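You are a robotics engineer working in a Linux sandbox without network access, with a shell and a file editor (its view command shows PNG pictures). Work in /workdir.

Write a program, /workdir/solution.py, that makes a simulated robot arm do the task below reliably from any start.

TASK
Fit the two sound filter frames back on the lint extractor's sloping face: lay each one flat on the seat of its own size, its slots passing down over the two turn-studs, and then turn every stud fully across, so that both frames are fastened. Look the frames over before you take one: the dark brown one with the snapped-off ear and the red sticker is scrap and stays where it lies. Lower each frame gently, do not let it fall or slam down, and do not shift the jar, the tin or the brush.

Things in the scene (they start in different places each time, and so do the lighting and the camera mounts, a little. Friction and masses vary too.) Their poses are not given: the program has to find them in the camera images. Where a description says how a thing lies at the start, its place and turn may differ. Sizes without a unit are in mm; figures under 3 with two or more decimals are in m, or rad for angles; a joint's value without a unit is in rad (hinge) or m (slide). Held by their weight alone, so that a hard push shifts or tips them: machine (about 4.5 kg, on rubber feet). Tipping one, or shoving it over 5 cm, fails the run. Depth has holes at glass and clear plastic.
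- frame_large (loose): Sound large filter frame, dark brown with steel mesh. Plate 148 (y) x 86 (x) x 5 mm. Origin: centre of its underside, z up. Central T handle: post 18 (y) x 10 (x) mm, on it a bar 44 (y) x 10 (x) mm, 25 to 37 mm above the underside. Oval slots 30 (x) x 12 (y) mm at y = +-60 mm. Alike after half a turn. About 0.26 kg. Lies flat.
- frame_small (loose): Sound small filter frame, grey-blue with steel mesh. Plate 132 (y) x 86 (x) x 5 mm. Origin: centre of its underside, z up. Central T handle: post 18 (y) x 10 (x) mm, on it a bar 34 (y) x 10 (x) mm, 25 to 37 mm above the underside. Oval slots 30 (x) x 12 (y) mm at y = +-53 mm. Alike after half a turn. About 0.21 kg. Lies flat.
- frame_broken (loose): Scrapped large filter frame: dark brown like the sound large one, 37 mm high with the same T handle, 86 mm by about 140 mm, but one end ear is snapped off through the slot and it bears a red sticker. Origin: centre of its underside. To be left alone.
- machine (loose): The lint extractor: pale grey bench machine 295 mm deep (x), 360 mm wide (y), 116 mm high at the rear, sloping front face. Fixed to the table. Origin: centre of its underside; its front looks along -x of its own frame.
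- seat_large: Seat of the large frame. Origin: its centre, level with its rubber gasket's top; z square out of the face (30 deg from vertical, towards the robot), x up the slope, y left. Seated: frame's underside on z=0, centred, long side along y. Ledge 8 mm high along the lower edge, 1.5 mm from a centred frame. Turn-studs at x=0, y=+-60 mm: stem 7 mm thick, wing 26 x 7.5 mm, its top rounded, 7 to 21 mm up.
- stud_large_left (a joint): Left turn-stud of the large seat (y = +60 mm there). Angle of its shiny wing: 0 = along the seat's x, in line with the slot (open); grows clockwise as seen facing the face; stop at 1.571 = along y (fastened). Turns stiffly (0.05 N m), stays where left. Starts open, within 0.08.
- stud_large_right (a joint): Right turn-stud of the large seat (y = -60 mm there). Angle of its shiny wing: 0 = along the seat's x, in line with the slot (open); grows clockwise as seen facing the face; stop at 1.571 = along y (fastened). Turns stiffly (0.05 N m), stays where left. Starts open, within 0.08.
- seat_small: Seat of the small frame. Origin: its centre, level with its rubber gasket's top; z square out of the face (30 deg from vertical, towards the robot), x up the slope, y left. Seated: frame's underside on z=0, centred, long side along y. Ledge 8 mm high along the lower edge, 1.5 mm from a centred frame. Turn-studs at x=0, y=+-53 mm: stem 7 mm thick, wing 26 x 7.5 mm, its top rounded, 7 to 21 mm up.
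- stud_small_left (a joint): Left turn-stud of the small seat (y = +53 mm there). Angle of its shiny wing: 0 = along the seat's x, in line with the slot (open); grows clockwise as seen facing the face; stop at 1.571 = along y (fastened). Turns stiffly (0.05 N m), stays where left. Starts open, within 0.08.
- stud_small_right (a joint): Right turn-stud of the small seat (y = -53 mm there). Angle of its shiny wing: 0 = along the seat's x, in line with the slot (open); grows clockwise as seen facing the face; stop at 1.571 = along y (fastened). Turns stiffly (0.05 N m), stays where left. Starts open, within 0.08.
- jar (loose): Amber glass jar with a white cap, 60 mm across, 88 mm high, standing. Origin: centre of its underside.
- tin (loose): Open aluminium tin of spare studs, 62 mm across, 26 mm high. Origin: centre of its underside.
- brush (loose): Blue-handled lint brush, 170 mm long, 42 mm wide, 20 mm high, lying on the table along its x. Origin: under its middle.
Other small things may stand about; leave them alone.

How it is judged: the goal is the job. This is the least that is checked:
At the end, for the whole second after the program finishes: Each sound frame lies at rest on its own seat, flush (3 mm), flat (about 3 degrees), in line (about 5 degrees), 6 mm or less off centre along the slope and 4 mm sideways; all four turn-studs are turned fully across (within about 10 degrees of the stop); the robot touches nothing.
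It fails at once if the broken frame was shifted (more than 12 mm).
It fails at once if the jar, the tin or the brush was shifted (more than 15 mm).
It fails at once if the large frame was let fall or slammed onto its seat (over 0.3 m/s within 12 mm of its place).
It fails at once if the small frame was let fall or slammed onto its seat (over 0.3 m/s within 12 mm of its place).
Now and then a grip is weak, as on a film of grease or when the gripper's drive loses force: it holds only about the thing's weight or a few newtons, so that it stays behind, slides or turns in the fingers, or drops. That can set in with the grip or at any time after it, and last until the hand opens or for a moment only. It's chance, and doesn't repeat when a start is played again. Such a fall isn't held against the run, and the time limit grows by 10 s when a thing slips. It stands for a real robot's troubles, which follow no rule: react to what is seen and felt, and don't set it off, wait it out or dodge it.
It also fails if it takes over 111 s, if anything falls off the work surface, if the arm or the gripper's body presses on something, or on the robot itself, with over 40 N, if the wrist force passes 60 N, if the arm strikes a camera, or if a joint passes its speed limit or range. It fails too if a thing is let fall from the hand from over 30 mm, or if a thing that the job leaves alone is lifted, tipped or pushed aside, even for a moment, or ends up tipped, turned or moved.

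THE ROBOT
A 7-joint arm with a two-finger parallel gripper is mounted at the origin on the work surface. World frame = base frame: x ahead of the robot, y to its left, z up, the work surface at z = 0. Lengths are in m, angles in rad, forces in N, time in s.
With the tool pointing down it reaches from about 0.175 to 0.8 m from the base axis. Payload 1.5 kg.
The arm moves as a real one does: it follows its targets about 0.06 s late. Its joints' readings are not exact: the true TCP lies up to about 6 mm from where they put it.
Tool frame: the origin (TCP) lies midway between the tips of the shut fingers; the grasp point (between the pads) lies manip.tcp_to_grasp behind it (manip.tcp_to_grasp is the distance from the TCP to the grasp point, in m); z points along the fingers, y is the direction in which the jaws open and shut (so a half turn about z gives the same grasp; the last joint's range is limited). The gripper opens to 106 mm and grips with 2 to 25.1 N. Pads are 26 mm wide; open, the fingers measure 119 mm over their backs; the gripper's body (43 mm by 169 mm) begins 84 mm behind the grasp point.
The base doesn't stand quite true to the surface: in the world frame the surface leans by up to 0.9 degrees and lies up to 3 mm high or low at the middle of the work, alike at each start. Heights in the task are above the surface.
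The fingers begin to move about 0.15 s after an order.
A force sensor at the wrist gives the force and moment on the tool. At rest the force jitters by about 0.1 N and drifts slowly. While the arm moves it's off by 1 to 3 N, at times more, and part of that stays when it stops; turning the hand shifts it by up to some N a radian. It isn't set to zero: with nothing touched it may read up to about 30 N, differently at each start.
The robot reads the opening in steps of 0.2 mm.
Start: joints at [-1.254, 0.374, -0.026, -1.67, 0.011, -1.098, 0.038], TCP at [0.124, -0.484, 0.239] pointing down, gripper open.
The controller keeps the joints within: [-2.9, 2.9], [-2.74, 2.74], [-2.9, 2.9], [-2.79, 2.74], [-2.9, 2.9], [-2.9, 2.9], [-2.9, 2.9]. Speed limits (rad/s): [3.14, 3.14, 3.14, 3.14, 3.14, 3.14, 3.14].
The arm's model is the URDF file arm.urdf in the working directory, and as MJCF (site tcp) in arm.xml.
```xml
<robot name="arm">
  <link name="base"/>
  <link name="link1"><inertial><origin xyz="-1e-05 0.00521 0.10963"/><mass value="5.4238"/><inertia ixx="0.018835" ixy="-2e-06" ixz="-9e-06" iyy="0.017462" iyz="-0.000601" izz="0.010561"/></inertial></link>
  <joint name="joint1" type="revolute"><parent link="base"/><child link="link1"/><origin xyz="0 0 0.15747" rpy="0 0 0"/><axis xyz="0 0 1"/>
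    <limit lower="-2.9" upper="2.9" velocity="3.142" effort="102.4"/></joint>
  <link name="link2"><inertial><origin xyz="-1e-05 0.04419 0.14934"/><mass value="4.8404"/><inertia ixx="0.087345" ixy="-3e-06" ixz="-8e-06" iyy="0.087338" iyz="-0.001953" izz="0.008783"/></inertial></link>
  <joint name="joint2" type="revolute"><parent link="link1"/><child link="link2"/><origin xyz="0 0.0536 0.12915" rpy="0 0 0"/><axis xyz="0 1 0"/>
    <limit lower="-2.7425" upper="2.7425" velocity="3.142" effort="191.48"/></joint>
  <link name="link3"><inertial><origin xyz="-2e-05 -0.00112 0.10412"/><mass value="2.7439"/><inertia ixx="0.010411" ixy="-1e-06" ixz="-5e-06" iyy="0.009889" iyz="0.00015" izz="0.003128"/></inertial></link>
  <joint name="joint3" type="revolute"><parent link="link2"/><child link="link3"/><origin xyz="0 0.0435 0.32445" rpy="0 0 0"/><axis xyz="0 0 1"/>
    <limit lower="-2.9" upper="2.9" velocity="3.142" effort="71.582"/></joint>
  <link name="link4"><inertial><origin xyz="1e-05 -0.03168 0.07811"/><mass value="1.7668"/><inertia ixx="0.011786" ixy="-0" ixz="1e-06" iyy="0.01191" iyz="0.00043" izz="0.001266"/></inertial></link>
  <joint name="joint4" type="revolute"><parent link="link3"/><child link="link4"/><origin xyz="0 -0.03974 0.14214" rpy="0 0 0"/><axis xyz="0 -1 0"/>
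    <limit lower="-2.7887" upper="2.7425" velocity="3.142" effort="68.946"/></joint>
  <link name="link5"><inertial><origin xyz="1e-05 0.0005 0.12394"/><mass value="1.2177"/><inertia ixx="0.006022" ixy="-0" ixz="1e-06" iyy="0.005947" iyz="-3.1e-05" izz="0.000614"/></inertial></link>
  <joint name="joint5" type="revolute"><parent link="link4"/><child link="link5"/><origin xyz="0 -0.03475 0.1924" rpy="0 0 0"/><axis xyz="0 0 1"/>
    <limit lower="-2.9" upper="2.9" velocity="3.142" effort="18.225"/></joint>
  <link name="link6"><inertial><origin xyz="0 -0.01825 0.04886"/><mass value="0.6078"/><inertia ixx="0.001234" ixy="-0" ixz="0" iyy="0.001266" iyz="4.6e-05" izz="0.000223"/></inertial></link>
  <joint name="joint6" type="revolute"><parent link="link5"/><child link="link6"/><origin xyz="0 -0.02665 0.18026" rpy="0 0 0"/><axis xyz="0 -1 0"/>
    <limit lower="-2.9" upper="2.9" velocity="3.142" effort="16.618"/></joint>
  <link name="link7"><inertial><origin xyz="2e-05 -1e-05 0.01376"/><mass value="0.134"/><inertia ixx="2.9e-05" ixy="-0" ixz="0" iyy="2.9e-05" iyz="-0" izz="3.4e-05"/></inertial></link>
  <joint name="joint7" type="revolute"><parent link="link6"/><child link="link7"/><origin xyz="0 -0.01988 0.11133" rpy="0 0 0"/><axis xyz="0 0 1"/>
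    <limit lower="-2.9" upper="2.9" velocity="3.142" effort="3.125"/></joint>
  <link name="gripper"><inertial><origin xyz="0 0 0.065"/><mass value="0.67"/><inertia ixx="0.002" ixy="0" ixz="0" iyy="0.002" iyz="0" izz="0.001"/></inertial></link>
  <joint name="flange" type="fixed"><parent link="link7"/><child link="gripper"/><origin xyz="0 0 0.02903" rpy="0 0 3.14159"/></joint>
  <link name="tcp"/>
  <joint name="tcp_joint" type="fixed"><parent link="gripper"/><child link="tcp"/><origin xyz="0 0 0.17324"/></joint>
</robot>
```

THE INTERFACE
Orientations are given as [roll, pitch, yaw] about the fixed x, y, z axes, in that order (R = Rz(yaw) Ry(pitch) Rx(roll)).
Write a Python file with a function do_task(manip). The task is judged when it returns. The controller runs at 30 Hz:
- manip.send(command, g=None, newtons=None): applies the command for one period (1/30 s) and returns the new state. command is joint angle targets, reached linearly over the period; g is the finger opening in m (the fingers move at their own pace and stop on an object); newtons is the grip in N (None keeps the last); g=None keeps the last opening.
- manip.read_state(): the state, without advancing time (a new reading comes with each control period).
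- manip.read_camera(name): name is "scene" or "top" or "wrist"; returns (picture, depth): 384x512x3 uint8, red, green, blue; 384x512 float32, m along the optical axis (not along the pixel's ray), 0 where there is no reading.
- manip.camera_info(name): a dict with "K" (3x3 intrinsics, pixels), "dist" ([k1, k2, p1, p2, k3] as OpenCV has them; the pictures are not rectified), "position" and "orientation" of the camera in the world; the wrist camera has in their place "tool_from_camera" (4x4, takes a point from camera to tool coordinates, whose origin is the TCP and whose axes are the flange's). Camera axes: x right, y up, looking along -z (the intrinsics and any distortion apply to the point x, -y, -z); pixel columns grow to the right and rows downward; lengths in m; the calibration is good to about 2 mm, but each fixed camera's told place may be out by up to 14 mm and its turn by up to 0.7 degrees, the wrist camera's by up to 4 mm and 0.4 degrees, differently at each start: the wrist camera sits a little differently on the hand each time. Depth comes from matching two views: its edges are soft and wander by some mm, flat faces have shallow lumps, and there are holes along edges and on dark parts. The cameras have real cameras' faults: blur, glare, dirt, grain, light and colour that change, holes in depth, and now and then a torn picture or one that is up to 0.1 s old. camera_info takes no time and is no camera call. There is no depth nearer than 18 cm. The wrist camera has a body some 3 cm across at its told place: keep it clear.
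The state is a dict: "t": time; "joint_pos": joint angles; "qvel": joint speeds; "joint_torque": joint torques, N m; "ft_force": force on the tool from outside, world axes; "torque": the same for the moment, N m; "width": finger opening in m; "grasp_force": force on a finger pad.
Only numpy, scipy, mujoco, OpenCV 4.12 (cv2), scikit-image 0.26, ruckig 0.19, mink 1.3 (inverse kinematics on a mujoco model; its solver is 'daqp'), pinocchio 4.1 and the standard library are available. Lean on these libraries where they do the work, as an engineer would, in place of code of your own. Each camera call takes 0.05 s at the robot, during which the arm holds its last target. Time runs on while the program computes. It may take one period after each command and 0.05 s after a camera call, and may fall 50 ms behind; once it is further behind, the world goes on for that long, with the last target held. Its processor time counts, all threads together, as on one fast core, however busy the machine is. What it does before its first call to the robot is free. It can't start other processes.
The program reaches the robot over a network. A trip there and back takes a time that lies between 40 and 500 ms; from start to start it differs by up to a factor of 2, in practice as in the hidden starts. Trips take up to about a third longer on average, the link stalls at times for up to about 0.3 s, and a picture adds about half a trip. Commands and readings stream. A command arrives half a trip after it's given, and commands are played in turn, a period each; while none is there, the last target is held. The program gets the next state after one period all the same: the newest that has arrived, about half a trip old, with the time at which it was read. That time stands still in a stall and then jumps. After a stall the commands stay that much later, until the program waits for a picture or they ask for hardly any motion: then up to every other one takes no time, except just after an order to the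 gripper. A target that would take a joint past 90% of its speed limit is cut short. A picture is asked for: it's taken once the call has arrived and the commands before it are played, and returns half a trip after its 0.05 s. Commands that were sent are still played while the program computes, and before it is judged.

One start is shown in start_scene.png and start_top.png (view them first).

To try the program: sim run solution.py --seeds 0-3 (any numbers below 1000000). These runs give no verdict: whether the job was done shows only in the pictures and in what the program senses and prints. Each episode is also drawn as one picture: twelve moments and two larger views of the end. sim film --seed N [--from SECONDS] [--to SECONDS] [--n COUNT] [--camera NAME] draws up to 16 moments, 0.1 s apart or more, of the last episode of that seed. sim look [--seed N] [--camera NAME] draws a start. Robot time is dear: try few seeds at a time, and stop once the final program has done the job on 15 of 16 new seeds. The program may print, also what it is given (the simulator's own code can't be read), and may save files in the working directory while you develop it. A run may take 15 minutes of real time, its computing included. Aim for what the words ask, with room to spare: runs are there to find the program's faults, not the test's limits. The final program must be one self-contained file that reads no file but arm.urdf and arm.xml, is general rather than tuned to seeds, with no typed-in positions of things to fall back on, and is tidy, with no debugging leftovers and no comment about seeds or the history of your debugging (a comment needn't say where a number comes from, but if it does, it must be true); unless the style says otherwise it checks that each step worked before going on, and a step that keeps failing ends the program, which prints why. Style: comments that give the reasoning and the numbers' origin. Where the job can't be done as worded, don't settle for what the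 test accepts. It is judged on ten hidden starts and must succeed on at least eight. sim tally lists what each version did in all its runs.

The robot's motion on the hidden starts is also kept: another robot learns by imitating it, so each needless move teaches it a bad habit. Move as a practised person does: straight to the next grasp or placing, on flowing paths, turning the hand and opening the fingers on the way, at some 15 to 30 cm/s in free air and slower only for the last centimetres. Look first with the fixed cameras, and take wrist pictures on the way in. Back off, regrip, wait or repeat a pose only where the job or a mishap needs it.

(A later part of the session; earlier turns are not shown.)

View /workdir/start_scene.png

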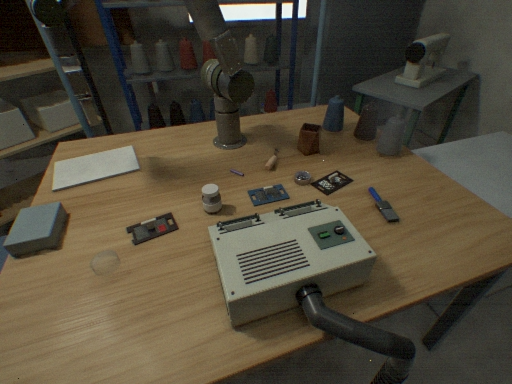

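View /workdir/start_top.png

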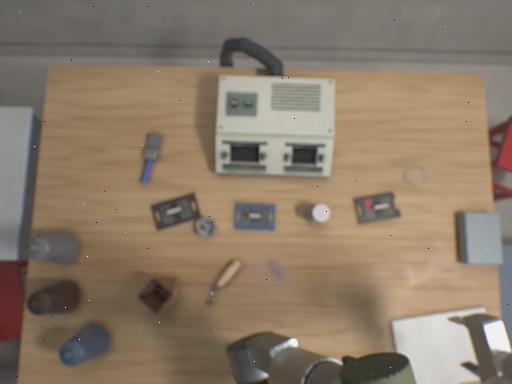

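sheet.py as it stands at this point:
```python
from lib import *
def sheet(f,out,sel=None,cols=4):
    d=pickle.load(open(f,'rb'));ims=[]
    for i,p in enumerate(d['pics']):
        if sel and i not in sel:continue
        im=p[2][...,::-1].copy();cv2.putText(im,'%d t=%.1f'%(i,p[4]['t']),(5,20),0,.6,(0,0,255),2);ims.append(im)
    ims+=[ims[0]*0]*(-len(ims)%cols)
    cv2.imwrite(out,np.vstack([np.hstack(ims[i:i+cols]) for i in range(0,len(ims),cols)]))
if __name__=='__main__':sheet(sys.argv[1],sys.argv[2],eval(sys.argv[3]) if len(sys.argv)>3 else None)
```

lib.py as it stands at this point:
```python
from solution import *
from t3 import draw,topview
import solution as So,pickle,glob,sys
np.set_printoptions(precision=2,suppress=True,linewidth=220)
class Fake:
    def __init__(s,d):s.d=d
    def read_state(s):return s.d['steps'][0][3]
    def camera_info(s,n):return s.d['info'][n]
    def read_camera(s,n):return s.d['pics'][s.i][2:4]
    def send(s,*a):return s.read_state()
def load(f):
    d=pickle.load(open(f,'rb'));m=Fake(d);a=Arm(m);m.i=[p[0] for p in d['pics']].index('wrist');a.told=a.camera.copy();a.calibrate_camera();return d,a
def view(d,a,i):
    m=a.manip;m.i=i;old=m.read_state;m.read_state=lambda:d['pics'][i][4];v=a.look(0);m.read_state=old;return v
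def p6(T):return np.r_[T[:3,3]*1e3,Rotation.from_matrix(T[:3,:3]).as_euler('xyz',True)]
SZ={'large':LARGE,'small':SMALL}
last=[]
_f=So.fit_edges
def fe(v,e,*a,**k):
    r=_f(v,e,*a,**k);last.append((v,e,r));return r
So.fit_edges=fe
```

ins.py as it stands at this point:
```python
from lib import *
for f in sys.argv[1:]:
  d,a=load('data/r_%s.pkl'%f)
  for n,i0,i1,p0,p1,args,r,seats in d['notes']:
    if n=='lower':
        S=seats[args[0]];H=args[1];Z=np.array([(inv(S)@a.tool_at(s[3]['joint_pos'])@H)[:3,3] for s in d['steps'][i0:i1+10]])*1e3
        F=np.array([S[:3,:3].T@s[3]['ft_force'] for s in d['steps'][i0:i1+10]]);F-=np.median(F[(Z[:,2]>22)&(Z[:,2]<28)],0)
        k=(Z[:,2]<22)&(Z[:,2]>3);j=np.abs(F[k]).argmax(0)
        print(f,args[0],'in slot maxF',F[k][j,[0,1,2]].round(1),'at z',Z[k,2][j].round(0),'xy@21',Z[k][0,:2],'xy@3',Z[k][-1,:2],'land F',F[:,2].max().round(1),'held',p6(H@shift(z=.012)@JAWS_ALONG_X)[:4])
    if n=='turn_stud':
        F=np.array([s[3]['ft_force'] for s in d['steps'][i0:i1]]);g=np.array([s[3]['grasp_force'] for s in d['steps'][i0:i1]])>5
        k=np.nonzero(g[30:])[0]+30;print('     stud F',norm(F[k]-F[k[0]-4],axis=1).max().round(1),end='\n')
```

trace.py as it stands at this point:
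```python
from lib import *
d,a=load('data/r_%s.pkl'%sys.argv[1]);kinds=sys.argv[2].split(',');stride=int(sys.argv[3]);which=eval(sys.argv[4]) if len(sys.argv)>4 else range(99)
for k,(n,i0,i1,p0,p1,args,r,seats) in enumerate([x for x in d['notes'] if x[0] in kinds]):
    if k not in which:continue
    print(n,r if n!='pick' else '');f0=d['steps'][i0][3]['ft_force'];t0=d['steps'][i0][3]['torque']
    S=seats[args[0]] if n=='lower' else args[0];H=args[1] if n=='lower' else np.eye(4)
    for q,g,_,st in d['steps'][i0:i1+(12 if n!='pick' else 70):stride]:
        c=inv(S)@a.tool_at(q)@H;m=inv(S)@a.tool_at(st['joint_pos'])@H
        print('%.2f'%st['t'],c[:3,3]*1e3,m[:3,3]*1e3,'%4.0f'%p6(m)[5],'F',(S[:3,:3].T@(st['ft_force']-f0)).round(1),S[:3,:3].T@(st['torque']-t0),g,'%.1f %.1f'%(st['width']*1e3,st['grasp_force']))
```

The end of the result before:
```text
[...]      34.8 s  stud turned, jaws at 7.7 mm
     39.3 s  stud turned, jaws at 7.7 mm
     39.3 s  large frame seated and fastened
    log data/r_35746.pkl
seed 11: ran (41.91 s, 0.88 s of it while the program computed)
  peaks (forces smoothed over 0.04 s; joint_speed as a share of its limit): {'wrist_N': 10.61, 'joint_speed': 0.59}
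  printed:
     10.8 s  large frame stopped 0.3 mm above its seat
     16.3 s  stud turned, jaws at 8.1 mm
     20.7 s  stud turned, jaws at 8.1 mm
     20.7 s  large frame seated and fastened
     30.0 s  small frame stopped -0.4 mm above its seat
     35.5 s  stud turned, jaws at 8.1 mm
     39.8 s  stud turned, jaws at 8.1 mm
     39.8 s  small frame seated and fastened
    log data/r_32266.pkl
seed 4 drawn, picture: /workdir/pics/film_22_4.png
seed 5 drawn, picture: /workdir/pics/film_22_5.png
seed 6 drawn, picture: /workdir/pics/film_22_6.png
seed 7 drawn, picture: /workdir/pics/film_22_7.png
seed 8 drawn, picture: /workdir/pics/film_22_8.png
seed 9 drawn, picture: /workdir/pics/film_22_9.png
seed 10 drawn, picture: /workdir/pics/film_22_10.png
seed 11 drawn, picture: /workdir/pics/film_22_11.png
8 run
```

```bash
cd /workdir; python sheet.py data/r_32985.pkl o.png; python - <<'E'
from lib import *
d,a=load('data/r_32985.pkl')
for n in d['notes']:print(n[:5],p6(n[5][0]) if n[0]=='pick' else '', p6(n[6]) if n[0]=='recover' else '')
for q,g,_,s in d['steps'][110::5]:print('%.2f'%s['t'],a.tool_at(s['joint_pos'])[:3,3]*1e3,g,'%.1f %.1f'%(s['width']*1e3,s['grasp_force']),(s['ft_force']-d['steps'][110][3]['ft_force']).round(1),q)
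E
python ins.py 33546
```

View /workdir/o.png

View /workdir/pics/film_22_5.png

```text
('inspect', 0, 83, 2, 3)  
('pick', 83, 134, 3, 3) [463.82  28.3   -0.82  -0.55   0.11 -17.53] 
('recover', 154, 231, 3, 5)  [461.28  28.17  -0.6    0.56  -0.2  162.26]
('pick', 231, 282, 5, 5) [461.28  28.17  -0.6    0.56  -0.2  162.26] 
('recover', 307, 409, 5, 7)  [459.69  27.5   -0.69   0.56   0.14 128.01]
('pick', 409, 460, 7, 7) [459.69  27.5   -0.69   0.56   0.14 128.01] 
5.08 [464.74  29.05  48.88] 0.04 40.1 0.0 [0. 0. 0.] [ 0.13  0.64 -0.01 -1.97 -0.   -0.54 -1.15]
5.24 [464.47  28.8   32.48] 0.04 40.1 0.0 [-0.2 -1.9  0.7] [ 0.13  0.67 -0.01 -1.98 -0.   -0.5  -1.15]
5.41 [463.93  28.75  16.07] None 40.1 0.0 [ 0.8 -1.2 -0.6] [ 0.13  0.67 -0.01 -1.98 -0.   -0.5  -1.15]
5.58 [463.68  28.48  10.7 ] None 40.1 0.0 [ 0.7 -2.  -0.1] [ 0.13  0.67 -0.01 -1.98 -0.   -0.5  -1.15]
5.74 [463.89  28.48  10.83] None 15.9 0.0 [ 0.5 -1.7  0.1] [ 0.13  0.67 -0.01 -1.98 -0.   -0.5  -1.15]
5.91 [463.86  28.53  10.97] None 9.9 20.0 [ 0.3 -2.1 -0.7] [ 0.13  0.67 -0.01 -1.98 -0.   -0.5  -1.15]
6.08 [463.81  28.51  10.99] None 9.9 20.0 [ 0.4 -2.  -1.2] [ 0.13  0.65 -0.01 -1.97 -0.   -0.53 -1.15]
6.24 [462.04  28.33  15.96] None 9.9 20.0 [-0.2 -1.5 -3. ] [ 0.13  0.58 -0.01 -1.96 -0.   -0.61 -1.15]
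6.41 [461.91  28.03  44.85] None 3.8 0.0 [ 0.7 -2.4 -0.8] [ 0.13  0.49 -0.01 -1.93 -0.   -0.73 -1.14]
6.58 [463.21  28.14  91.42] 0.04 0.5 0.0 [ 0.9 -2.8  0. ] [ 0.13  0.47 -0.01 -1.92 -0.   -0.76 -1.14]
6.74 [465.84  28.6  120.92] 0.04 0.5 0.0 [ 0.2 -2.3  1.9] [ 0.13  0.47 -0.01 -1.92 -0.   -0.76 -1.14]
6.91 [464.01  28.37 117.6 ] 0.04 11.0 0.0 [ 0.6 -1.7  0. ] [ 0.13  0.47 -0.01 -1.92 -0.   -0.76 -1.14]
7.08 [463.49  28.76 116.94] 0.04 37.9 0.0 [-0.3 -1.8 -0. ] [ 0.13  0.46 -0.01 -1.91 -0.   -0.78 -1.14]
7.24 [462.97  29.12 118.87] 0.04 39.9 0.0 [ 0.  -2.  -0.5] [ 0.13  0.43 -0.01 -1.89 -0.   -0.82 -1.14]
7.41 [464.54  29.41 135.94] 0.04 40.1 0.0 [ 0.2 -3.   0.9] [ 0.13  0.41 -0.01 -1.88 -0.   -0.86 -1.16]
7.58 [464.52  29.65 152.96] 0.04 40.1 0.0 [-0.2 -2.3 -0.4] [ 0.12  0.38 -0.01 -1.85 -0.   -0.91 -1.27]
7.74 [463.5   29.86 171.22] 0.04 40.1 0.0 [ 0.3 -1.4 -1.1] [ 0.11  0.34 -0.   -1.83 -0.   -0.98 -1.41]
7.91 [463.21  28.63 198.25] 0.04 40.1 0.0 [ 2.2 -2.6  0.4] [ 0.11  0.33  0.   -1.82 -0.   -1.   -1.46]
8.07 [463.28  28.1  213.02] None 40.1 0.0 [ 0.7 -1.9  0.8] [ 0.11  0.33  0.   -1.82 -0.   -1.   -1.46]
9.51 [462.85  28.   212.01] 0.04 40.1 0.0 [ 0.4 -1.8  0.3] [ 0.11  0.33 -0.   -1.82 -0.   -0.99 -1.45]
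9.68 [463.37  28.07 211.84] 0.04 40.1 0.0 [ 0.4 -1.8  0.9] [ 0.11  0.36 -0.   -1.85 -0.   -0.94 -1.38]
9.84 [463.92  27.08 199.09] 0.04 40.1 0.0 [-0.4 -2.2  1.6] [ 0.1   0.4  -0.01 -1.9  -0.   -0.85 -1.26]
10.01 [461.19  22.2  165.58] 0.04 40.1 0.0 [-0.1 -1.3  1.7] [ 0.1   0.44 -0.01 -1.92 -0.   -0.79 -1.18]
10.18 [458.29  17.59 135.5 ] 0.04 40.1 0.0 [-0.5 -1.5  0.7] [ 0.1   0.44 -0.01 -1.93 -0.   -0.78 -1.17]
10.34 [458.05  16.01 128.41] None 40.1 0.0 [ 0.1 -1.7  0.5] [ 0.1   0.44 -0.01 -1.93 -0.   -0.78 -1.17]
10.81 [457.57  15.27 128.82] 0.04 40.1 0.0 [ 0.4 -1.6  0.2] [ 0.1   0.45 -0.01 -1.93 -0.   -0.77 -1.17]
10.97 [458.12  15.23 128.28] 0.04 40.1 0.0 [ 0.2 -1.7  1.3] [ 0.11  0.49 -0.01 -1.95 -0.   -0.71 -1.16]
11.14 [459.58  18.8  110.52] 0.04 40.1 0.0 [ 1.6 -0.7  0.5] [ 0.12  0.55 -0.01 -1.96 -0.   -0.64 -1.15]
11.31 [460.53  25.09  79.23] 0.04 40.1 0.0 [ 0.2 -0.1 -0.9] [ 0.13  0.58 -0.01 -1.97 -0.   -0.6  -1.14]
11.47 [461.61  28.64  58.65] 0.04 40.1 0.0 [-0.7 -1.4  0.8] [ 0.13  0.61 -0.01 -1.97 -0.   -0.56 -1.14]
11.64 [461.96  28.32  42.8 ] 0.04 40.1 0.0 [ 0.5 -1.8  1.2] [ 0.13  0.65 -0.01 -1.98 -0.   -0.52 -1.14]
11.81 [461.74  28.43  25.97] 0.0 40.1 0.0 [-0.6 -2.3  0.2] [ 0.13  0.67 -0.01 -1.98 -0.   -0.5  -1.14]
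11.97 [460.7   28.45  11.82] None 40.1 0.0 [ 0.3 -1.7 -0.3] [ 0.13  0.67 -0.01 -1.98 -0.   -0.5  -1.14]
12.14 [461.33  28.5   10.98] None 35.1 0.0 [ 0.4 -1.6  0.7] [ 0.13  0.67 -0.01 -1.98 -0.   -0.5  -1.14]
12.31 [461.35  28.55  11.14] None 9.9 20.0 [ 0.4 -1.9 -0.9] [ 0.13  0.67 -0.01 -1.98 -0.   -0.5  -1.14]
12.47 [461.25  28.54  11.15] None 9.9 11.3 [ 0.3 -1.8 -0.8] [ 0.13  0.67 -0.01 -1.98 -0.   -0.5  -1.13]
12.64 [461.28  28.46  11.41] None 10.1 5.9 [ 0.1 -2.3 -0.7] [ 0.13  0.65 -0.01 -1.98 -0.   -0.51 -0.99]
12.81 [460.55  28.19  14.91] None 10.1 5.9 [ 0.7 -1.7 -0.8] [ 0.13  0.63 -0.01 -1.98 -0.   -0.54 -0.73]
12.97 [459.92  27.83  24.62] None 9.9 5.9 [-1.6 -2.2 -1.3] [ 0.13  0.61 -0.01 -1.97 -0.   -0.56 -0.46]
13.14 [460.11  27.68  35.94] None 7.3 0.9 [-1.6  0.   0.2] [ 0.13  0.59 -0.01 -1.97 -0.   -0.59 -0.2 ]
13.31 [460.24  27.58  47.12] 0.04 0.5 0.0 [-0.6 -0.9 -1.1] [ 0.13  0.59 -0.01 -1.97 -0.   -0.6  -0.14]
13.47 [461.35  27.63  53.65] 0.04 0.5 0.0 [ 0.  -1.5  0.8] [ 0.13  0.59 -0.01 -1.97 -0.   -0.6  -0.14]
13.64 [461.24  27.95  53.41] 0.04 24.7 0.0 [-0.2 -1.4  0.1] [ 0.13  0.58 -0.01 -1.97 -0.   -0.6  -0.14]
13.81 [461.37  28.2   53.12] 0.04 39.5 0.0 [ 0.  -1.7 -0. ] [ 0.13  0.57 -0.01 -1.96 -0.   -0.62 -0.14]
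13.97 [459.95  28.42  57.15] 0.04 39.9 0.0 [-0.2 -1.4 -0.6] [ 0.13  0.53 -0.01 -1.95 -0.   -0.66 -0.14]
14.14 [461.84  28.51  75.28] 0.04 40.1 0.0 [-1.5 -1.2  0.6] [ 0.13  0.51 -0.01 -1.94 -0.   -0.7  -0.17]
14.31 [462.    28.86  91.59] 0.04 40.1 0.0 [ 0.4 -1.   0.1] [ 0.13  0.48 -0.01 -1.93 -0.   -0.74 -0.34]
14.47 [460.97  29.17 105.07] 0.04 40.1 0.0 [ 0.2 -1.7 -0.6] [ 0.12  0.44 -0.01 -1.91 -0.   -0.8  -0.61]
14.64 [460.88  29.19 128.12] 0.04 40.1 0.0 [ 0.4 -2.   0.8] [ 0.12  0.4  -0.   -1.89 -0.   -0.86 -0.88]
14.81 [460.46  28.86 152.6 ] 0.04 40.1 0.0 [-0.9 -3.4 -0.6] [ 0.12  0.36 -0.   -1.86 -0.   -0.92 -1.15]
14.97 [460.02  28.3  176.89] 0.04 40.1 0.0 [ 1.6 -1.7  1.1] [ 0.11  0.33  0.   -1.84 -0.   -0.97 -1.38]
15.14 [459.9   27.92 200.14] 0.04 40.1 0.0 [ 0.4 -1.1  0.1] [ 0.11  0.32  0.   -1.83 -0.   -0.99 -1.46]
15.31 [459.92  27.77 212.2 ] None 40.1 0.0 [ 0.3 -2.3 -0.2] [ 0.11  0.32  0.   -1.82 -0.   -0.99 -1.46]
16.75 [460.22  27.6  212.  ] 0.04 40.1 0.0 [ 0.2 -1.9  0. ] [ 0.11  0.32  0.   -1.83 -0.   -0.99 -1.46]
16.92 [460.27  27.62 211.99] 0.04 40.1 0.0 [ 0.2 -2.   0. ] [ 0.11  0.33 -0.   -1.84 -0.   -0.97 -1.38]
17.08 [461.96  27.79 209.66] 0.04 40.1 0.0 [ 1.  -1.8  1.6] [ 0.11  0.35 -0.   -1.87 -0.   -0.92 -1.15]
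17.25 [459.65  26.56 192.52] 0.04 40.1 0.0 [ 1.6 -2.   2.4] [ 0.11  0.39 -0.01 -1.91 -0.   -0.85 -0.89]
17.42 [456.11  24.6  167.73] 0.04 40.1 0.0 [-0.3 -1.6  1.7] [ 0.11  0.42 -0.01 -1.94 -0.   -0.8  -0.66]
17.58 [452.92  22.64 143.94] 0.04 40.1 0.0 [-0.6 -2.8  0.7] [ 0.11  0.43 -0.01 -1.95 -0.   -0.78 -0.57]
17.75 [450.86  21.36 130.28] None 40.1 0.0 [ 0.5 -1.3 -1.8] [ 0.11  0.43 -0.01 -1.95 -0.   -0.77 -0.56]
18.22 [449.65  20.05 128.93] 0.04 40.1 0.0 [-0.2 -2.   0.1] [ 0.11  0.43 -0.01 -1.95 -0.   -0.77 -0.56]
18.38 [449.48  19.94 129.01] 0.04 40.1 0.0 [ 0.  -1.8  0.1] [ 0.11  0.45 -0.01 -1.95 -0.   -0.75 -0.56]
18.55 [451.72  20.08 124.83] 0.04 40.1 0.0 [ 1.  -1.8  0.2] [ 0.12  0.51 -0.01 -1.96 -0.   -0.68 -0.55]
18.72 [454.91  23.2   98.14] 0.04 40.1 0.0 [ 0.4 -1.9  0.4] [ 0.12  0.56 -0.01 -1.97 -0.   -0.62 -0.55]
18.88 [458.33  26.68  68.82] 0.04 40.1 0.0 [-0.9 -1.2  0.5] [ 0.12  0.59 -0.01 -1.97 -0.   -0.58 -0.54]
19.05 [460.6   27.65  52.52] 0.04 40.1 0.0 [-0.3 -1.5  0.2] [ 0.12  0.63 -0.01 -1.98 -0.   -0.54 -0.54]
19.22 [460.25  27.56  35.98] 0.04 40.1 0.0 [ 0.6 -2.   0.4] [ 0.12  0.66 -0.01 -1.99 -0.   -0.5  -0.55]
19.38 [459.97  27.65  19.23] 0.0 40.1 0.0 [ 0.4 -2.1  0.4] [ 0.12  0.67 -0.01 -1.99 -0.   -0.49 -0.55]
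19.55 [459.12  27.59  10.56] None 40.1 0.0 [ 0.2 -1.9 -0.1] [ 0.12  0.67 -0.01 -1.99 -0.   -0.49 -0.55]
19.72 [459.41  27.43  10.81] None 22.9 0.0 [-0.1 -1.7  0.2] [ 0.12  0.67 -0.01 -1.99 -0.   -0.49 -0.55]
19.88 [459.73  27.64  11.04] None 9.9 20.0 [ 0.5 -1.8 -0.8] [ 0.12  0.67 -0.01 -1.99 -0.   -0.49 -0.55]
20.05 [459.63  27.65  11.06] None 9.9 20.0 [ 0.1 -1.9 -1.4] [ 0.12  0.66 -0.01 -1.99 -0.   -0.5  -0.49]
20.22 [459.24  27.66  11.73] None 9.9 20.0 [ 0.  -1.9 -2.7] [ 0.13  0.64 -0.01 -1.98 -0.   -0.52 -0.29]
20.38 [457.92  27.6   17.79] None 9.9 20.0 [ 1.  -1.6 -2.5] [ 0.13  0.62 -0.01 -1.98 -0.   -0.55 -0.03]
20.55 [457.97  27.61  28.84] None 9.9 20.0 [-0.4 -0.9 -1.8] [ 0.13  0.6  -0.01 -1.98 -0.   -0.57  0.24]
20.72 [457.88  27.65  39.96] None 9.9 20.0 [-0.7 -3.7 -3.3] [ 0.13  0.58 -0.01 -1.97 -0.   -0.6   0.51]
20.88 [457.85  27.75  51.05] None 9.9 20.0 [ 0.3 -2.8 -2.2] [ 0.13  0.56 -0.01 -1.96 -0.   -0.63  0.77]
21.05 [457.83  27.84  62.13] None 9.9 20.0 [-0.5 -1.3 -1.1] [ 0.13  0.54 -0.01 -1.96 -0.   -0.65  1.04]
21.22 [457.79  27.95  73.2 ] None 9.9 20.0 [ 1.5 -1.5 -1.5] [ 0.13  0.52 -0.01 -1.95 -0.   -0.68  1.31]
21.38 [457.76  28.06  84.27] None 9.9 20.0 [ 2.3 -0.3 -0.9] [ 0.12  0.5  -0.01 -1.94 -0.   -0.71  1.59]
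21.55 [457.78  28.15  95.35] None 9.9 20.0 [-1.1 -1.4 -2.1] [ 0.08  0.46  0.03 -1.95  0.01 -0.71  1.92]
21.72 [460.88  30.42 106.65] None 9.9 20.0 [ 0.3 -1.  -2.3] [ 0.03  0.44  0.07 -1.97  0.03 -0.7   2.15]
21.88 [462.55  31.53 112.79] None 9.9 20.0 [ 0.8  0.  -2.1] [-0.01  0.42  0.11 -1.99  0.05 -0.67  2.39]
22.05 [465.01  33.34 118.05] None 9.9 20.0 [ 0.3 -1.4 -1.6] [-0.05  0.39  0.15 -2.01  0.06 -0.65  2.63]
22.22 [467.35  35.35 123.27] None 9.9 20.0 [ 2.1 -1.  -1.5] [-0.04  0.38  0.12 -2.01  0.12 -0.62  2.84]
22.38 [469.66  37.46 128.48] None 9.9 20.0 [ 0.8  1.1 -1.6] [ 0.2   0.44 -0.19 -1.94  0.36 -0.64  2.85]
22.55 [471.1   39.26 133.57] None 9.9 20.0 [ 1.  -3.6 -2.3] [ 0.37  0.51 -0.45 -1.89  0.61 -0.68  2.85]
22.72 [473.53  43.2  136.62] None 9.9 20.0 [-0.2 -1.1 -1.7] [ 0.53  0.61 -0.71 -1.86  0.89 -0.73  2.85]
22.88 [476.67  46.17 139.11] None 9.9 20.0 [-0.8 -1.2 -2.5] [ 0.69  0.79 -1.01 -1.86  1.25 -0.86  2.85]
23.05 [481.39  51.02 138.96] None 9.9 20.0 [-0.  -2.  -3.6] [ 0.76  1.01 -1.26 -1.87  1.49 -1.08  2.85]
33546 small in slot maxF [1.1 0.5 1.8] at z [16. 21.  3.] xy@21 [ 0.36 -0.13] xy@3 [0.31 0.  ] land F 6.4 held [-0.59  0.3  -0.88 -0.85]
     stud F 9.7
     stud F 7.9
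33546 large in slot maxF [-0.9  0.7 -0.5] at z [ 9. 15. 16.] xy@21 [0.15 0.28] xy@3 [0.28 0.02] land F 12.6 held [-1.39  0.12  0.86 -0.15]
     stud F 7.5
     stud F 5.9
```

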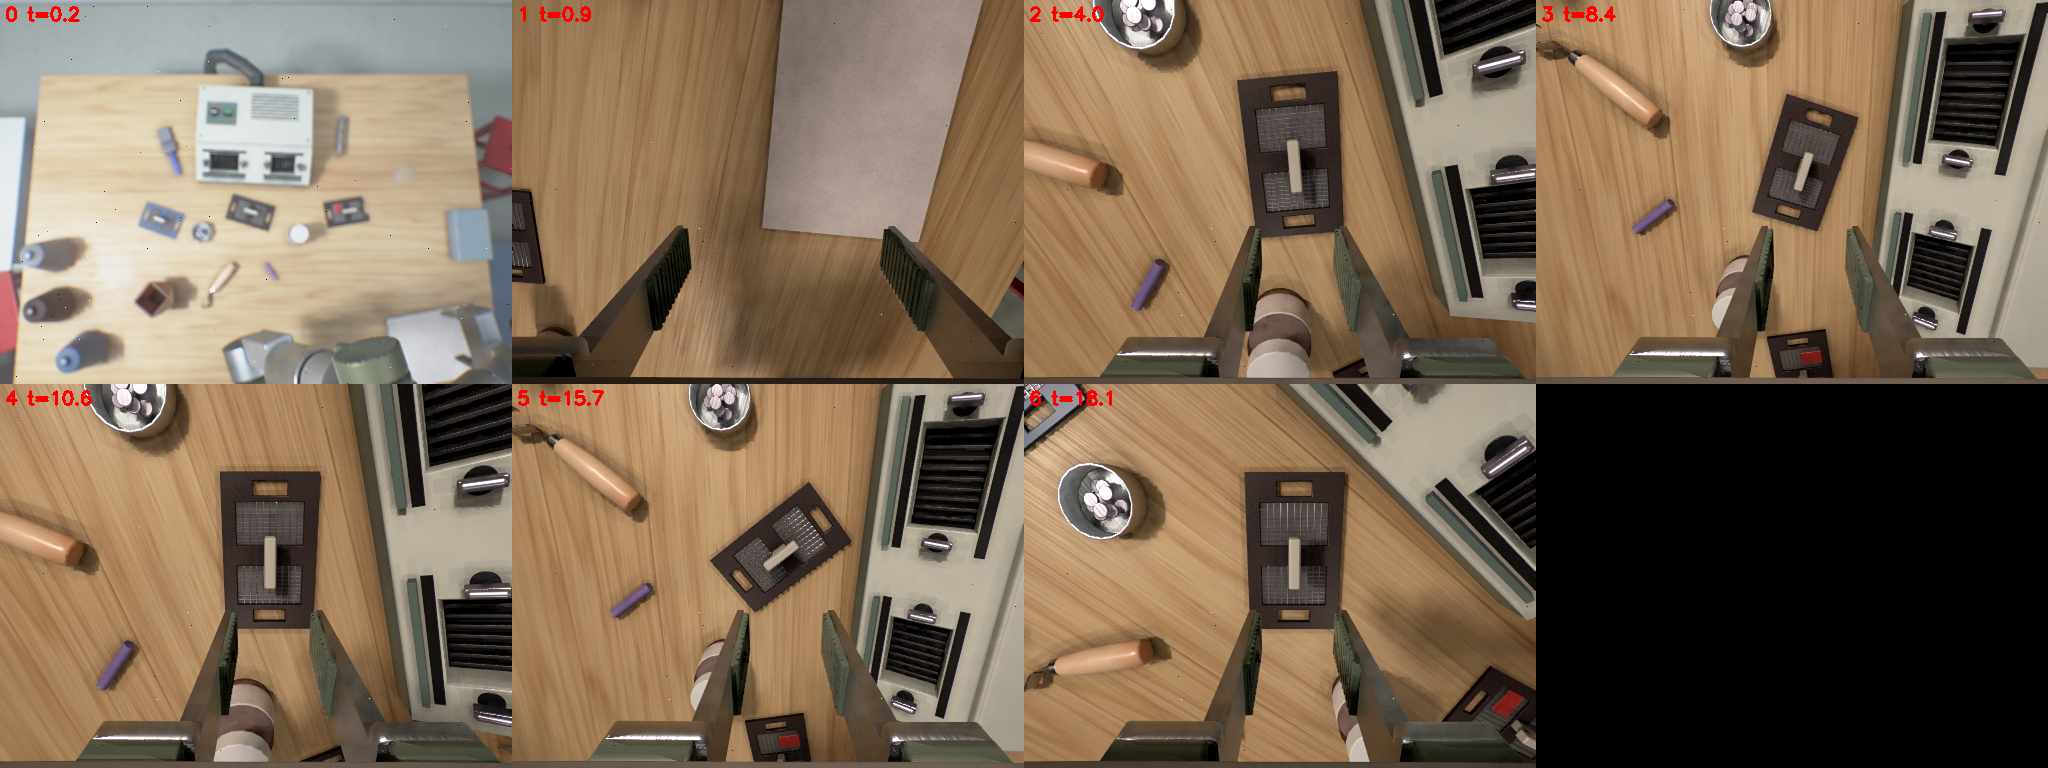

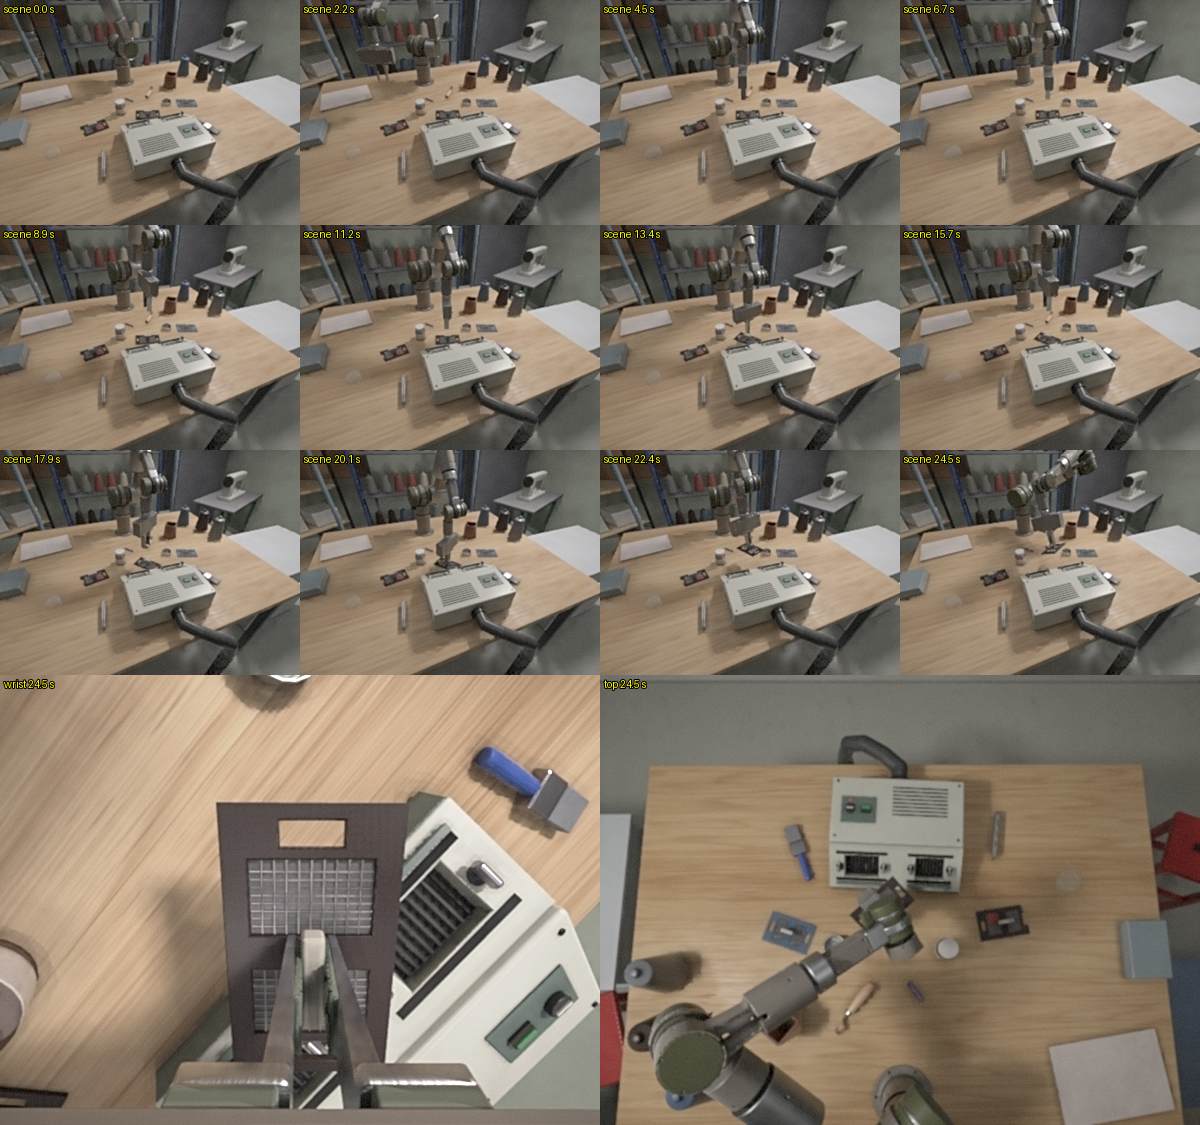

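```bash
cd /workdir; python trace.py 33546 lower 1 [0] | tail -42; python trace.py 33546 lower 1 [1] | tail -32;python ins.py 31851 35354 31051 35176 35746 32266 | grep -v stud; python replay.py 33546 31851 35354 31051 35176 35746 32266| sed 's/np.float64//g' | cut -c1-150
```

```text
8.51 [ 0.3   0.   21.45] [ 0.78 -0.23 25.87]    0 F [0.4 0.  0.4] [-0.02 -0.   -0.01] None 9.9 20.0
8.54 [ 0.3   0.   20.61] [ 0.6  -0.17 25.03]    0 F [ 0.1 -0.6  0.8] [-0.01  0.01 -0.01] None 9.9 20.0
8.57 [ 0.3   0.   19.78] [ 0.41 -0.14 24.17]   -0 F [ 0.  -0.   0.3] [-0.02  0.03 -0.02] None 9.9 20.0
8.61 [ 0.3   0.   18.95] [ 0.3  -0.16 23.29]   -0 F [-0.2  0.4  0.1] [-0.01  0.03 -0.01] None 9.9 20.0
8.64 [ 0.3   0.   18.11] [ 0.33 -0.15 22.44]   -0 F [-0.   0.4  0.1] [-0.02  0.02 -0.02] None 9.9 20.0
8.68 [ 0.3   0.   17.28] [ 0.36 -0.13 21.56]   -0 F [ 0.3  0.4 -0.2] [-0.02  0.02 -0.02] None 9.9 20.0
8.71 [ 0.3   0.   16.45] [ 0.41 -0.12 20.7 ]   -0 F [0.1 0.6 0.2] [-0.01  0.02 -0.01] None 9.9 20.0
8.74 [ 0.3   0.   15.61] [ 0.39 -0.1  19.83]   -0 F [0.2 0.5 0.4] [-0.02  0.02 -0.01] None 9.9 20.0
8.78 [ 0.3   0.   14.78] [ 0.36 -0.07 18.97]   -0 F [0.5 0.3 0.1] [-0.01  0.02 -0.  ] None 9.9 20.0
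8.81 [ 0.3   0.   13.95] [ 0.28 -0.07 18.11]   -0 F [ 0.5  0.1 -0.1] [-0.02  0.02 -0.01] None 9.9 20.0
8.84 [ 0.3   0.   13.11] [ 0.3  -0.03 17.26]   -0 F [ 0.4  0.1 -0.1] [-0.01  0.02 -0.  ] None 9.9 20.0
8.88 [ 0.3   0.   12.28] [ 0.29 -0.02 16.41]   -0 F [ 0.7  0.2 -0.5] [-0.02  0.01 -0.02] None 9.9 20.0
8.91 [ 0.3   0.   11.45] [ 0.27 -0.03 15.57]   -0 F [ 1.   0.1 -0.3] [-0.01  0.    0.01] None 9.9 20.0
8.94 [ 0.3   0.   10.61] [ 0.31 -0.   14.74]    0 F [ 0.2  0.3 -0.4] [-0.02  0.01 -0.  ] None 9.9 20.0
8.97 [0.3  0.   9.78] [ 0.3   0.03 13.89]    0 F [ 0.2  0.1 -0.5] [-0.01  0.01  0.  ] None 9.9 20.0
9.01 [0.3  0.   8.95] [ 0.31  0.   13.06]    0 F [ 0.   0.  -0.3] [-0.02  0.02 -0.01] None 9.9 20.0
9.04 [0.3  0.   8.11] [ 0.32 -0.01 12.21]    0 F [-0.2 -0.3 -0.4] [-0.01  0.02 -0.02] None 9.9 20.0
9.07 [0.3  0.   7.28] [ 0.32  0.02 11.38]    0 F [-0.3  0.1 -0.1] [-0.01  0.02 -0.02] None 9.9 20.0
9.11 [0.3  0.   6.45] [ 0.28  0.01 10.54]    0 F [-0.3 -0.3  0.3] [-0.01  0.02 -0.  ] None 9.9 20.0
9.14 [0.3  0.   5.61] [0.31 0.03 9.71]    0 F [0.1 0.2 0.5] [-0.01  0.02 -0.01] None 9.9 20.0
9.18 [0.3  0.   4.78] [0.31 0.03 8.88]    0 F [0.5 0.4 0.4] [-0.01  0.02 -0.01] None 9.9 20.0
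9.21 [0.3  0.   3.95] [0.29 0.02 8.03]    0 F [0.5 0.1 0.5] [-0.01  0.01 -0.01] None 9.9 20.0
9.24 [0.3  0.   3.12] [0.29 0.03 7.21]    0 F [ 0.6 -0.1  0.3] [-0.01  0.03 -0.01] None 9.9 20.0
9.28 [0.3  0.   2.43] [0.29 0.03 6.37]    0 F [ 0.3 -0.2  0.2] [-0.01  0.03  0.  ] None 9.9 20.0
9.31 [0.3  0.   2.04] [0.31 0.01 5.54]   -0 F [-0.2  0.  -0.2] [-0.01  0.02 -0.02] None 9.9 20.0
9.34 [0.3  0.   1.79] [0.3  0.03 4.69]    0 F [ 0.   0.2 -0.1] [-0.02  0.01 -0.01] None 9.9 20.0
9.38 [0.3  0.   1.59] [0.3  0.01 3.87]    0 F [ 0.1  0.5 -0.3] [-0.02  0.01 -0.01] None 9.9 20.0
9.41 [0.3  0.   1.39] [0.31 0.   3.06]   -0 F [ 0.3 -0.1  1.9] [ 0.01  0.02 -0.01] None 9.9 20.0
9.44 [0.3  0.   1.19] [ 0.46 -0.12  2.54]   -0 F [ 0.3 -0.   3.9] [ 0.27  0.1  -0.04] None 9.9 20.0
9.47 [0.3  0.   2.24] [ 0.53 -0.24  2.25]   -0 F [ 0.7 -0.4  4.5] [ 0.17  0.1  -0.03] None 9.9 20.0
9.51 [0.3  0.   2.24] [ 0.51 -0.35  2.04]   -0 F [ 0.4 -0.3  4.5] [ 0.2   0.1  -0.02] 0.04 9.9 20.0
9.54 [0.3  0.   2.24] [ 0.49 -0.47  1.9 ]   -0 F [ 0.7 -0.2  5. ] [ 0.21  0.12 -0.05] 0.04 9.9 20.0
9.57 [0.3  0.   2.24] [ 0.49 -0.47  1.82]   -0 F [ 0.5 -0.2  6.1] [ 0.21  0.16 -0.06] 0.04 9.9 20.0
9.61 [0.3  0.   2.24] [ 0.49 -0.5   1.79]   -0 F [ 0.7 -0.1  6.4] [ 0.2   0.18 -0.07] 0.04 9.9 20.0
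9.64 [0.3  0.   2.24] [ 0.47 -0.48  1.88]   -0 F [0.3 0.2 5.4] [ 0.25  0.18 -0.06] 0.04 9.9 20.0
9.68 [0.3  0.   2.24] [ 0.54 -0.36  2.02]   -0 F [ 0.1 -0.1  4.3] [ 0.16  0.2  -0.01] 0.04 9.9 20.0
9.71 [0.3  0.   2.24] [ 0.6  -0.33  1.99]    0 F [ 0.3 -0.3  4.4] [ 0.15  0.2  -0.  ] 0.04 9.9 20.0
9.74 [0.3  0.   2.24] [ 0.51 -0.4   1.93]   -0 F [0.7 0.3 4.9] [ 0.26  0.16 -0.04] 0.04 9.9 20.0
9.78 [0.3  0.   2.24] [ 1.1  -0.45  1.85]    0 F [ 1.1 -0.5  1.7] [-0.04 -0.14 -0.01] 0.04 12.4 0.0
9.81 [0.3  0.   2.24] [ 1.87 -0.28  1.82]    0 F [ 2.  -0.4  1.4] [-0.02 -0.23  0.  ] 0.04 17.4 0.0
9.84 [0.3  0.   2.28] [ 1.65 -0.14  1.93]    0 F [ 1.6 -0.3  1.8] [-0.   -0.19  0.  ] 0.022 23.6 0.0
9.88 [0.3  0.   2.53] [ 1.18 -0.11  1.92]    0 F [ 1.  -0.3  1.7] [-0.02 -0.14 -0.  ] 0.022 30.6 0.0
28.16 [ 0.3  -0.    1.59] [0.29 0.01 3.87]    0 F [0.4 0.2 0.2] [ 0.01 -0.   -0.  ] None 9.9 20.0
28.19 [ 0.3  -0.    1.39] [0.28 0.02 3.05]    0 F [0.1 0.3 0.3] [ 0.01 -0.01 -0.  ] None 9.9 20.0
28.23 [ 0.3  -0.    1.19] [0.22 0.   2.3 ]    0 F [-0.1  0.2  0. ] [ 0.01 -0.01  0.  ] None 9.9 20.0
28.26 [ 0.3  -0.    0.99] [ 0.11 -0.04  1.75]    0 F [ 0.1 -0.  -0.5] [ 0.02 -0.01 -0.  ] None 9.9 20.0
28.29 [ 0.3  -0.    0.79] [-0.03 -0.06  1.48]    0 F [-0.  -0.1 -0.4] [0.01 0.01 0.  ] None 9.9 20.0
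28.32 [ 0.3  -0.    0.59] [-0.04 -0.07  1.38]    0 F [-0.1  0.2  0. ] [ 0.01  0.01 -0.01] None 9.9 20.0
28.36 [ 0.3  -0.    0.39] [ 0.14 -0.04  1.3 ]    0 F [0.1 0.3 0.2] [ 0.01 -0.    0.  ] None 9.9 20.0
28.39 [ 0.3  -0.    0.19] [ 0.38 -0.04  1.19]   -0 F [0.4 0.3 0.2] [ 0.02 -0.01  0.  ] None 9.9 20.0
28.43 [ 0.3  -0.   -0.01] [0.49 0.01 1.03]    0 F [0.2 0.2 0.4] [ 0.02 -0.03 -0.01] None 9.9 20.0
28.46 [ 0.3  -0.   -0.21] [0.53 0.04 0.86]    0 F [0.2 0.1 0.4] [ 0.01 -0.02  0.  ] None 9.9 20.0
28.49 [ 0.3  -0.   -0.41] [0.48 0.06 0.68]    0 F [ 0.2 -0.1  0.4] [ 0.02 -0.02 -0.  ] None 9.9 20.0
28.52 [ 0.3  -0.   -0.61] [0.38 0.05 0.45]    0 F [0.2 0.1 0.1] [0.01 0.   0.01] None 9.9 20.0
28.56 [ 0.3  -0.   -0.81] [0.33 0.04 0.25]    0 F [-0.   0.2 -0.1] [ 0.02 -0.01 -0.01] None 9.9 20.0
28.59 [ 0.3  -0.   -1.01] [0.31 0.01 0.03]    0 F [ 0.   0.2 -0.1] [0.01 0.   0.01] None 9.9 20.0
28.62 [ 0.3  -0.   -1.21] [ 0.32  0.03 -0.19]    0 F [ 0.1  0.  -0. ] [ 0.01 -0.   -0.  ] None 9.9 20.0
28.66 [ 0.3  -0.   -1.41] [ 0.34  0.02 -0.39]    0 F [0.2 0.3 0. ] [ 0.02 -0.01 -0.  ] None 9.9 20.0
28.69 [ 0.3  -0.   -1.61] [ 0.33  0.03 -0.58]    0 F [-0.1  0.4  1.2] [ 0.   -0.01  0.01] None 9.9 20.0
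28.73 [ 0.3  -0.   -1.81] [ 0.32  0.1  -0.69]   -0 F [-0.3  0.5  2.4] [-0.06 -0.02  0.  ] None 9.9 20.0
28.76 [ 0.3  -0.   -2.01] [ 0.31  0.09 -0.74]   -0 F [-0.5  0.9  3.7] [-0.05  0.01 -0.01] None 9.9 20.0
28.79 [ 0.3  -0.   -1.04] [ 0.27  0.1  -0.8 ]    0 F [-0.7  1.1  6.4] [-0.04  0.04 -0.01] None 9.9 20.0
28.82 [ 0.3  -0.   -1.04] [ 0.29  0.11 -0.81]   -0 F [-1.   1.3  8.6] [-0.01  0.08 -0.01] 0.04 9.9 20.0
28.86 [ 0.3  -0.   -1.04] [ 0.34  0.12 -0.81]   -0 F [-1.3  1.4 10.7] [ 0.01  0.14 -0.01] 0.04 9.9 20.0
28.89 [ 0.3  -0.   -1.04] [ 0.31  0.12 -0.83]   -0 F [-1.5  1.6 12.9] [0.06 0.19 0.01] 0.04 9.9 20.0
28.93 [ 0.3  -0.   -1.04] [ 0.31  0.12 -0.83]   -0 F [-1.6  1.5 12.8] [0.04 0.17 0.  ] 0.04 9.9 20.0
28.96 [ 0.3  -0.   -1.04] [ 0.31  0.14 -0.82]   -0 F [-1.5  1.6 11. ] [0.01 0.17 0.  ] 0.04 9.9 20.0
28.99 [ 0.3  -0.   -1.04] [ 0.3   0.13 -0.83]   -0 F [-1.5  1.5 10.5] [0.04 0.18 0.  ] 0.04 9.9 20.0
29.02 [ 0.3  -0.   -1.04] [ 0.31  0.14 -0.82]    0 F [-1.5  1.3 10.6] [0.01 0.18 0.  ] 0.04 9.9 20.0
29.06 [ 0.3  -0.   -1.04] [ 0.3   0.11 -0.83]   -0 F [-1.5  1.6 10.7] [ 0.02  0.2  -0.  ] 0.04 9.9 20.0
29.09 [ 0.3  -0.   -1.04] [ 1.37  0.15 -1.08]   -0 F [1.7 0.2 2.7] [ 0.02 -0.31 -0.  ] 0.04 12.4 0.0
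29.12 [ 0.3  -0.   -1.04] [ 2.86  0.22 -1.32]   -0 F [2.8 0.2 2.4] [ 0.03 -0.41 -0.01] 0.04 17.4 0.0
29.16 [ 0.3 -0.  -1. ] [ 3.1   0.12 -1.01]   -0 F [ 2.1 -0.4  2.5] [-0.01 -0.35 -0.01] 0.022 23.6 0.0
29.19 [ 0.3  -0.   -0.74] [ 2.79  0.24 -0.82]   -0 F [ 1.6 -0.   3.1] [ 0.01 -0.31 -0.  ] 0.022 30.6 0.0
31851 small in slot maxF [-0.8 -0.5 -0.4] at z [ 4.  9. 11.] xy@21 [0.23 0.27] xy@3 [0.26 0.04] land F 14.3 held [ 0.28 -0.25 -0.12 -0.52]
31851 large in slot maxF [ 0.7  0.7 -0.7] at z [14. 18. 18.] xy@21 [0.14 0.06] xy@3 [0.27 0.02] land F 7.9 held [-0.93 -0.36  0.4   0.28]
35354 small in slot maxF [ 0.5 -0.9 -1.2] at z [7. 9. 4.] xy@21 [ 0.19 -0.09] xy@3 [0.29 0.03] land F 15.2 held [-0.    0.07 -0.21  0.16]
35354 large in slot maxF [ 0.8 -0.7  0.7] at z [ 5. 15.  9.] xy@21 [0.18 0.29] xy@3 [ 0.27 -0.  ] land F 13.6 held [ 1.16  0.07 -0.54  0.14]
31051 large in slot maxF [ 0.6 -0.7 -0.5] at z [14.  3. 10.] xy@21 [0.16 0.3 ] xy@3 [0.28 0.02] land F 14.7 held [ 0.15 -0.38 -0.33 -0.51]
31051 small in slot maxF [-0.8 -0.7 -0.6] at z [16.  8. 18.] xy@21 [0.29 0.23] xy@3 [0.29 0.02] land F 16.5 held [ 0.71 -0.39 -0.36 -0.31]
35176 small in slot maxF [-1.  -0.9  0.7] at z [11. 20.  5.] xy@21 [0.28 0.15] xy@3 [0.27 0.01] land F 16.2 held [-0.18 -0.01  1.47 -0.69]
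35176 large in slot maxF [-0.6  0.5  0.5] at z [11. 19.  8.] xy@21 [0.27 0.27] xy@3 [0.28 0.  ] land F 16.7 held [ 0.21  0.29  1.76 -0.08]
35746 small in slot maxF [ 0.7 -0.9 -0.8] at z [20. 15. 15.] xy@21 [0.29 0.24] xy@3 [0.27 0.04] land F 15.8 held [-0.12 -0.15  0.51 -0.16]
35746 large in slot maxF [ 0.5 -0.5 -0.7] at z [10.  5. 11.] xy@21 [0.2  0.35] xy@3 [0.28 0.04] land F 14.2 held [0.1  0.16 0.18 0.41]
32266 large in slot maxF [ 1.  -0.5  0.9] at z [11. 16. 15.] xy@21 [0.16 0.35] xy@3 [0.3  0.04] land F 13.3 held [ 0.7   0.13  0.26 -0.31]
32266 small in slot maxF [ 0.9 -0.9 -0.5] at z [18. 19. 17.] xy@21 [0.25 0.33] xy@3 [0.27 0.03] land F 11.6 held [ 0.92  0.1   0.73 -0.26]
data/r_33546.pkl
2 inspect small ['0.50', '0.70'] 0.24
3 sight_seat True 0.80 [ 0.13 -0.38  0.89  1.02  0.85 -0.39] True 1.00 [-18.35  -5.62  10.71   1.9    0.41   3.83]
4 seated 0.61 [-0.14 -0.75  0.9  -0.11 -0.27  0.07] [(0.01567317371345101), (0.06369496632795044)]
5 inspect large ['0.72', '0.69'] 0.06
6 sight_seat True 0.84 [-0.15  1.35 -0.86 -0.2   0.15  0.15] True 1.00 [-1.49 -0.56 -0.8  -0.42  0.24  0.15]
7 seated 0.64 [-1.81  0.69 -0.24  0.33 -0.35 -0.09] [(0.040269137796416464), (0.02422367161110391)]
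data/r_31851.pkl
2 inspect small ['0.59', '0.85'] 0.21
3 sight_seat True 0.90 [ 0.14 -0.31  0.12 -0.15  0.52  0.12] True 0.99 [ 6.4   9.29 -4.49 -0.32  0.32  0.77]
4 seated 0.77 [0.19 0.48 0.63 0.19 0.24 0.02] [(0.041005443165436486), (0.135256449909055)]
5 inspect large ['0.87', '0.71'] 0.12
6 sight_seat True 0.93 [-0.3  -0.94 -0.4  -0.06 -0.28  0.3 ] True 1.00 [-0.73 -0.31 -0.71 -0.17  0.24  0.04]
7 seated 0.60 [1.22 1.23 0.15 0.4  0.02 0.01] [(0.04210212744774296), (0.026665949334636035)]
data/r_35354.pkl
2 inspect small ['0.60', '0.79'] 0.06
3 sight_seat True 0.85 [-0.04  0.04  0.21  0.16 -0.16 -0.02] True 1.00 [-8.49 17.58  6.23 -0.3   0.45  0.12]
4 seated 0.66 [ 0.83  0.04 -0.28  0.12 -0.07  0.08] [(0.022198748368933367), (0.0471358904450484)]
5 inspect large ['0.93', '0.62'] 0.10
6 sight_seat True 0.89 [-0.04 -1.08  0.54  0.38 -0.14  0.01] True 1.00 [-0.72  0.71 -0.79 -0.1  -0.1   0.16]
7 seated 0.69 [-0.21  0.32 -1.4  -0.09  0.18  0.21] [(0.06450153155825056), (0.05272308921899336)]
data/r_31051.pkl
2 inspect large ['0.85', '0.54'] 0.10
3 sight_seat True 0.84 [ 0.27 -0.2   0.34 -0.26  0.51  0.32] True 1.00 [ 2.28 11.45 -4.35 -0.81  0.58 -0.39]
4 seated 0.72 [-2.58  0.76 -0.21 -0.26 -0.04 -0.05] [(0.052143617144095544), (0.0013519894582870238)]
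5 inspect small ['0.46', '0.70'] 0.07
6 sight_seat True 0.85 [ 0.32 -0.68  0.36  0.15  0.31  0.17] True 0.93 [ 0.08 -0.29  1.24  0.12  0.24 -0.06]
7 seated 0.67 [-1.08  0.08  0.45 -0.35 -0.26  0.18] [(0.016709312207726545), (0.037786766672436474)]
data/r_35176.pkl
2 inspect small ['0.41', '0.70'] 0.21
3 sight_seat True 0.88 [-0.13  0.15 -1.47 -0.12  0.69 -0.25] True 1.00 [-1.36  7.22 -0.57  1.33  0.86  2.85]
4 seated 0.62 [ 0.21 -0.65  1.18 -0.22 -0.47  0.17] [(0.043949142934288254), (0.03446534434988674)]
5 inspect large ['0.80', '0.66'] 0.16
6 sight_seat True 0.94 [-0.3  -0.18 -1.76  0.15  0.08 -0.15] True 1.00 [-1.32  0.98 -0.9  -0.07 -0.13  0.09]
7 seated 0.63 [-1.27  0.5   0.92 -0.08 -0.13  0.1 ] [(0.07376282729845086), (0.04739660556740057)]
data/r_35746.pkl
2 inspect small ['0.46', '0.81'] 0.19
3 sight_seat True 0.88 [ 0.12  0.16 -0.51  0.21  0.16 -0.05] True 1.00 [-1.92  7.03  1.98 -0.1   0.47  0.8 ]
4 seated 0.51 [-1.57 -0.54  0.07  0.24 -0.15  0.07] [(0.04817550689890334), (0.08294443524089821)]
5 inspect large ['0.76', '0.54'] 0.17
6 sight_seat True 0.91 [-0.07 -0.07 -0.18  0.14 -0.41 -0.02] True 1.00 [-0.96  1.16 -1.   -0.12 -0.25  0.11]
7 seated 0.72 [-4.05  0.12 -1.29  0.39  0.23 -0.21] [(0.05847943812843872), (0.02747757554874551)]
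data/r_32266.pkl
2 inspect large ['0.94', '0.67'] 0.14
3 sight_seat True 0.92 [-0.19 -0.68 -0.26  0.1   0.31 -0.05] True 1.00 [ 2.84 -0.94 -7.44  1.96  0.7   4.49]
4 seated 0.64 [ 0.53  0.29  0.94 -0.37 -0.18  0.25] [(0.0662852841843613), (0.013360846507293687)]
5 inspect small ['0.66', '0.87'] 0.17
6 sight_seat True 0.86 [-0.15 -0.9  -0.73  0.08  0.26 -0.11] True 1.00 [ 1.4  -0.83  0.87 -0.04  0.14 -0.08]
7 seated 0.71 [ 0.73 -0.48  0.41 -0.17 -0.5   0.25] [(0.00011850157817611818), (0.09481550321253439)]
```

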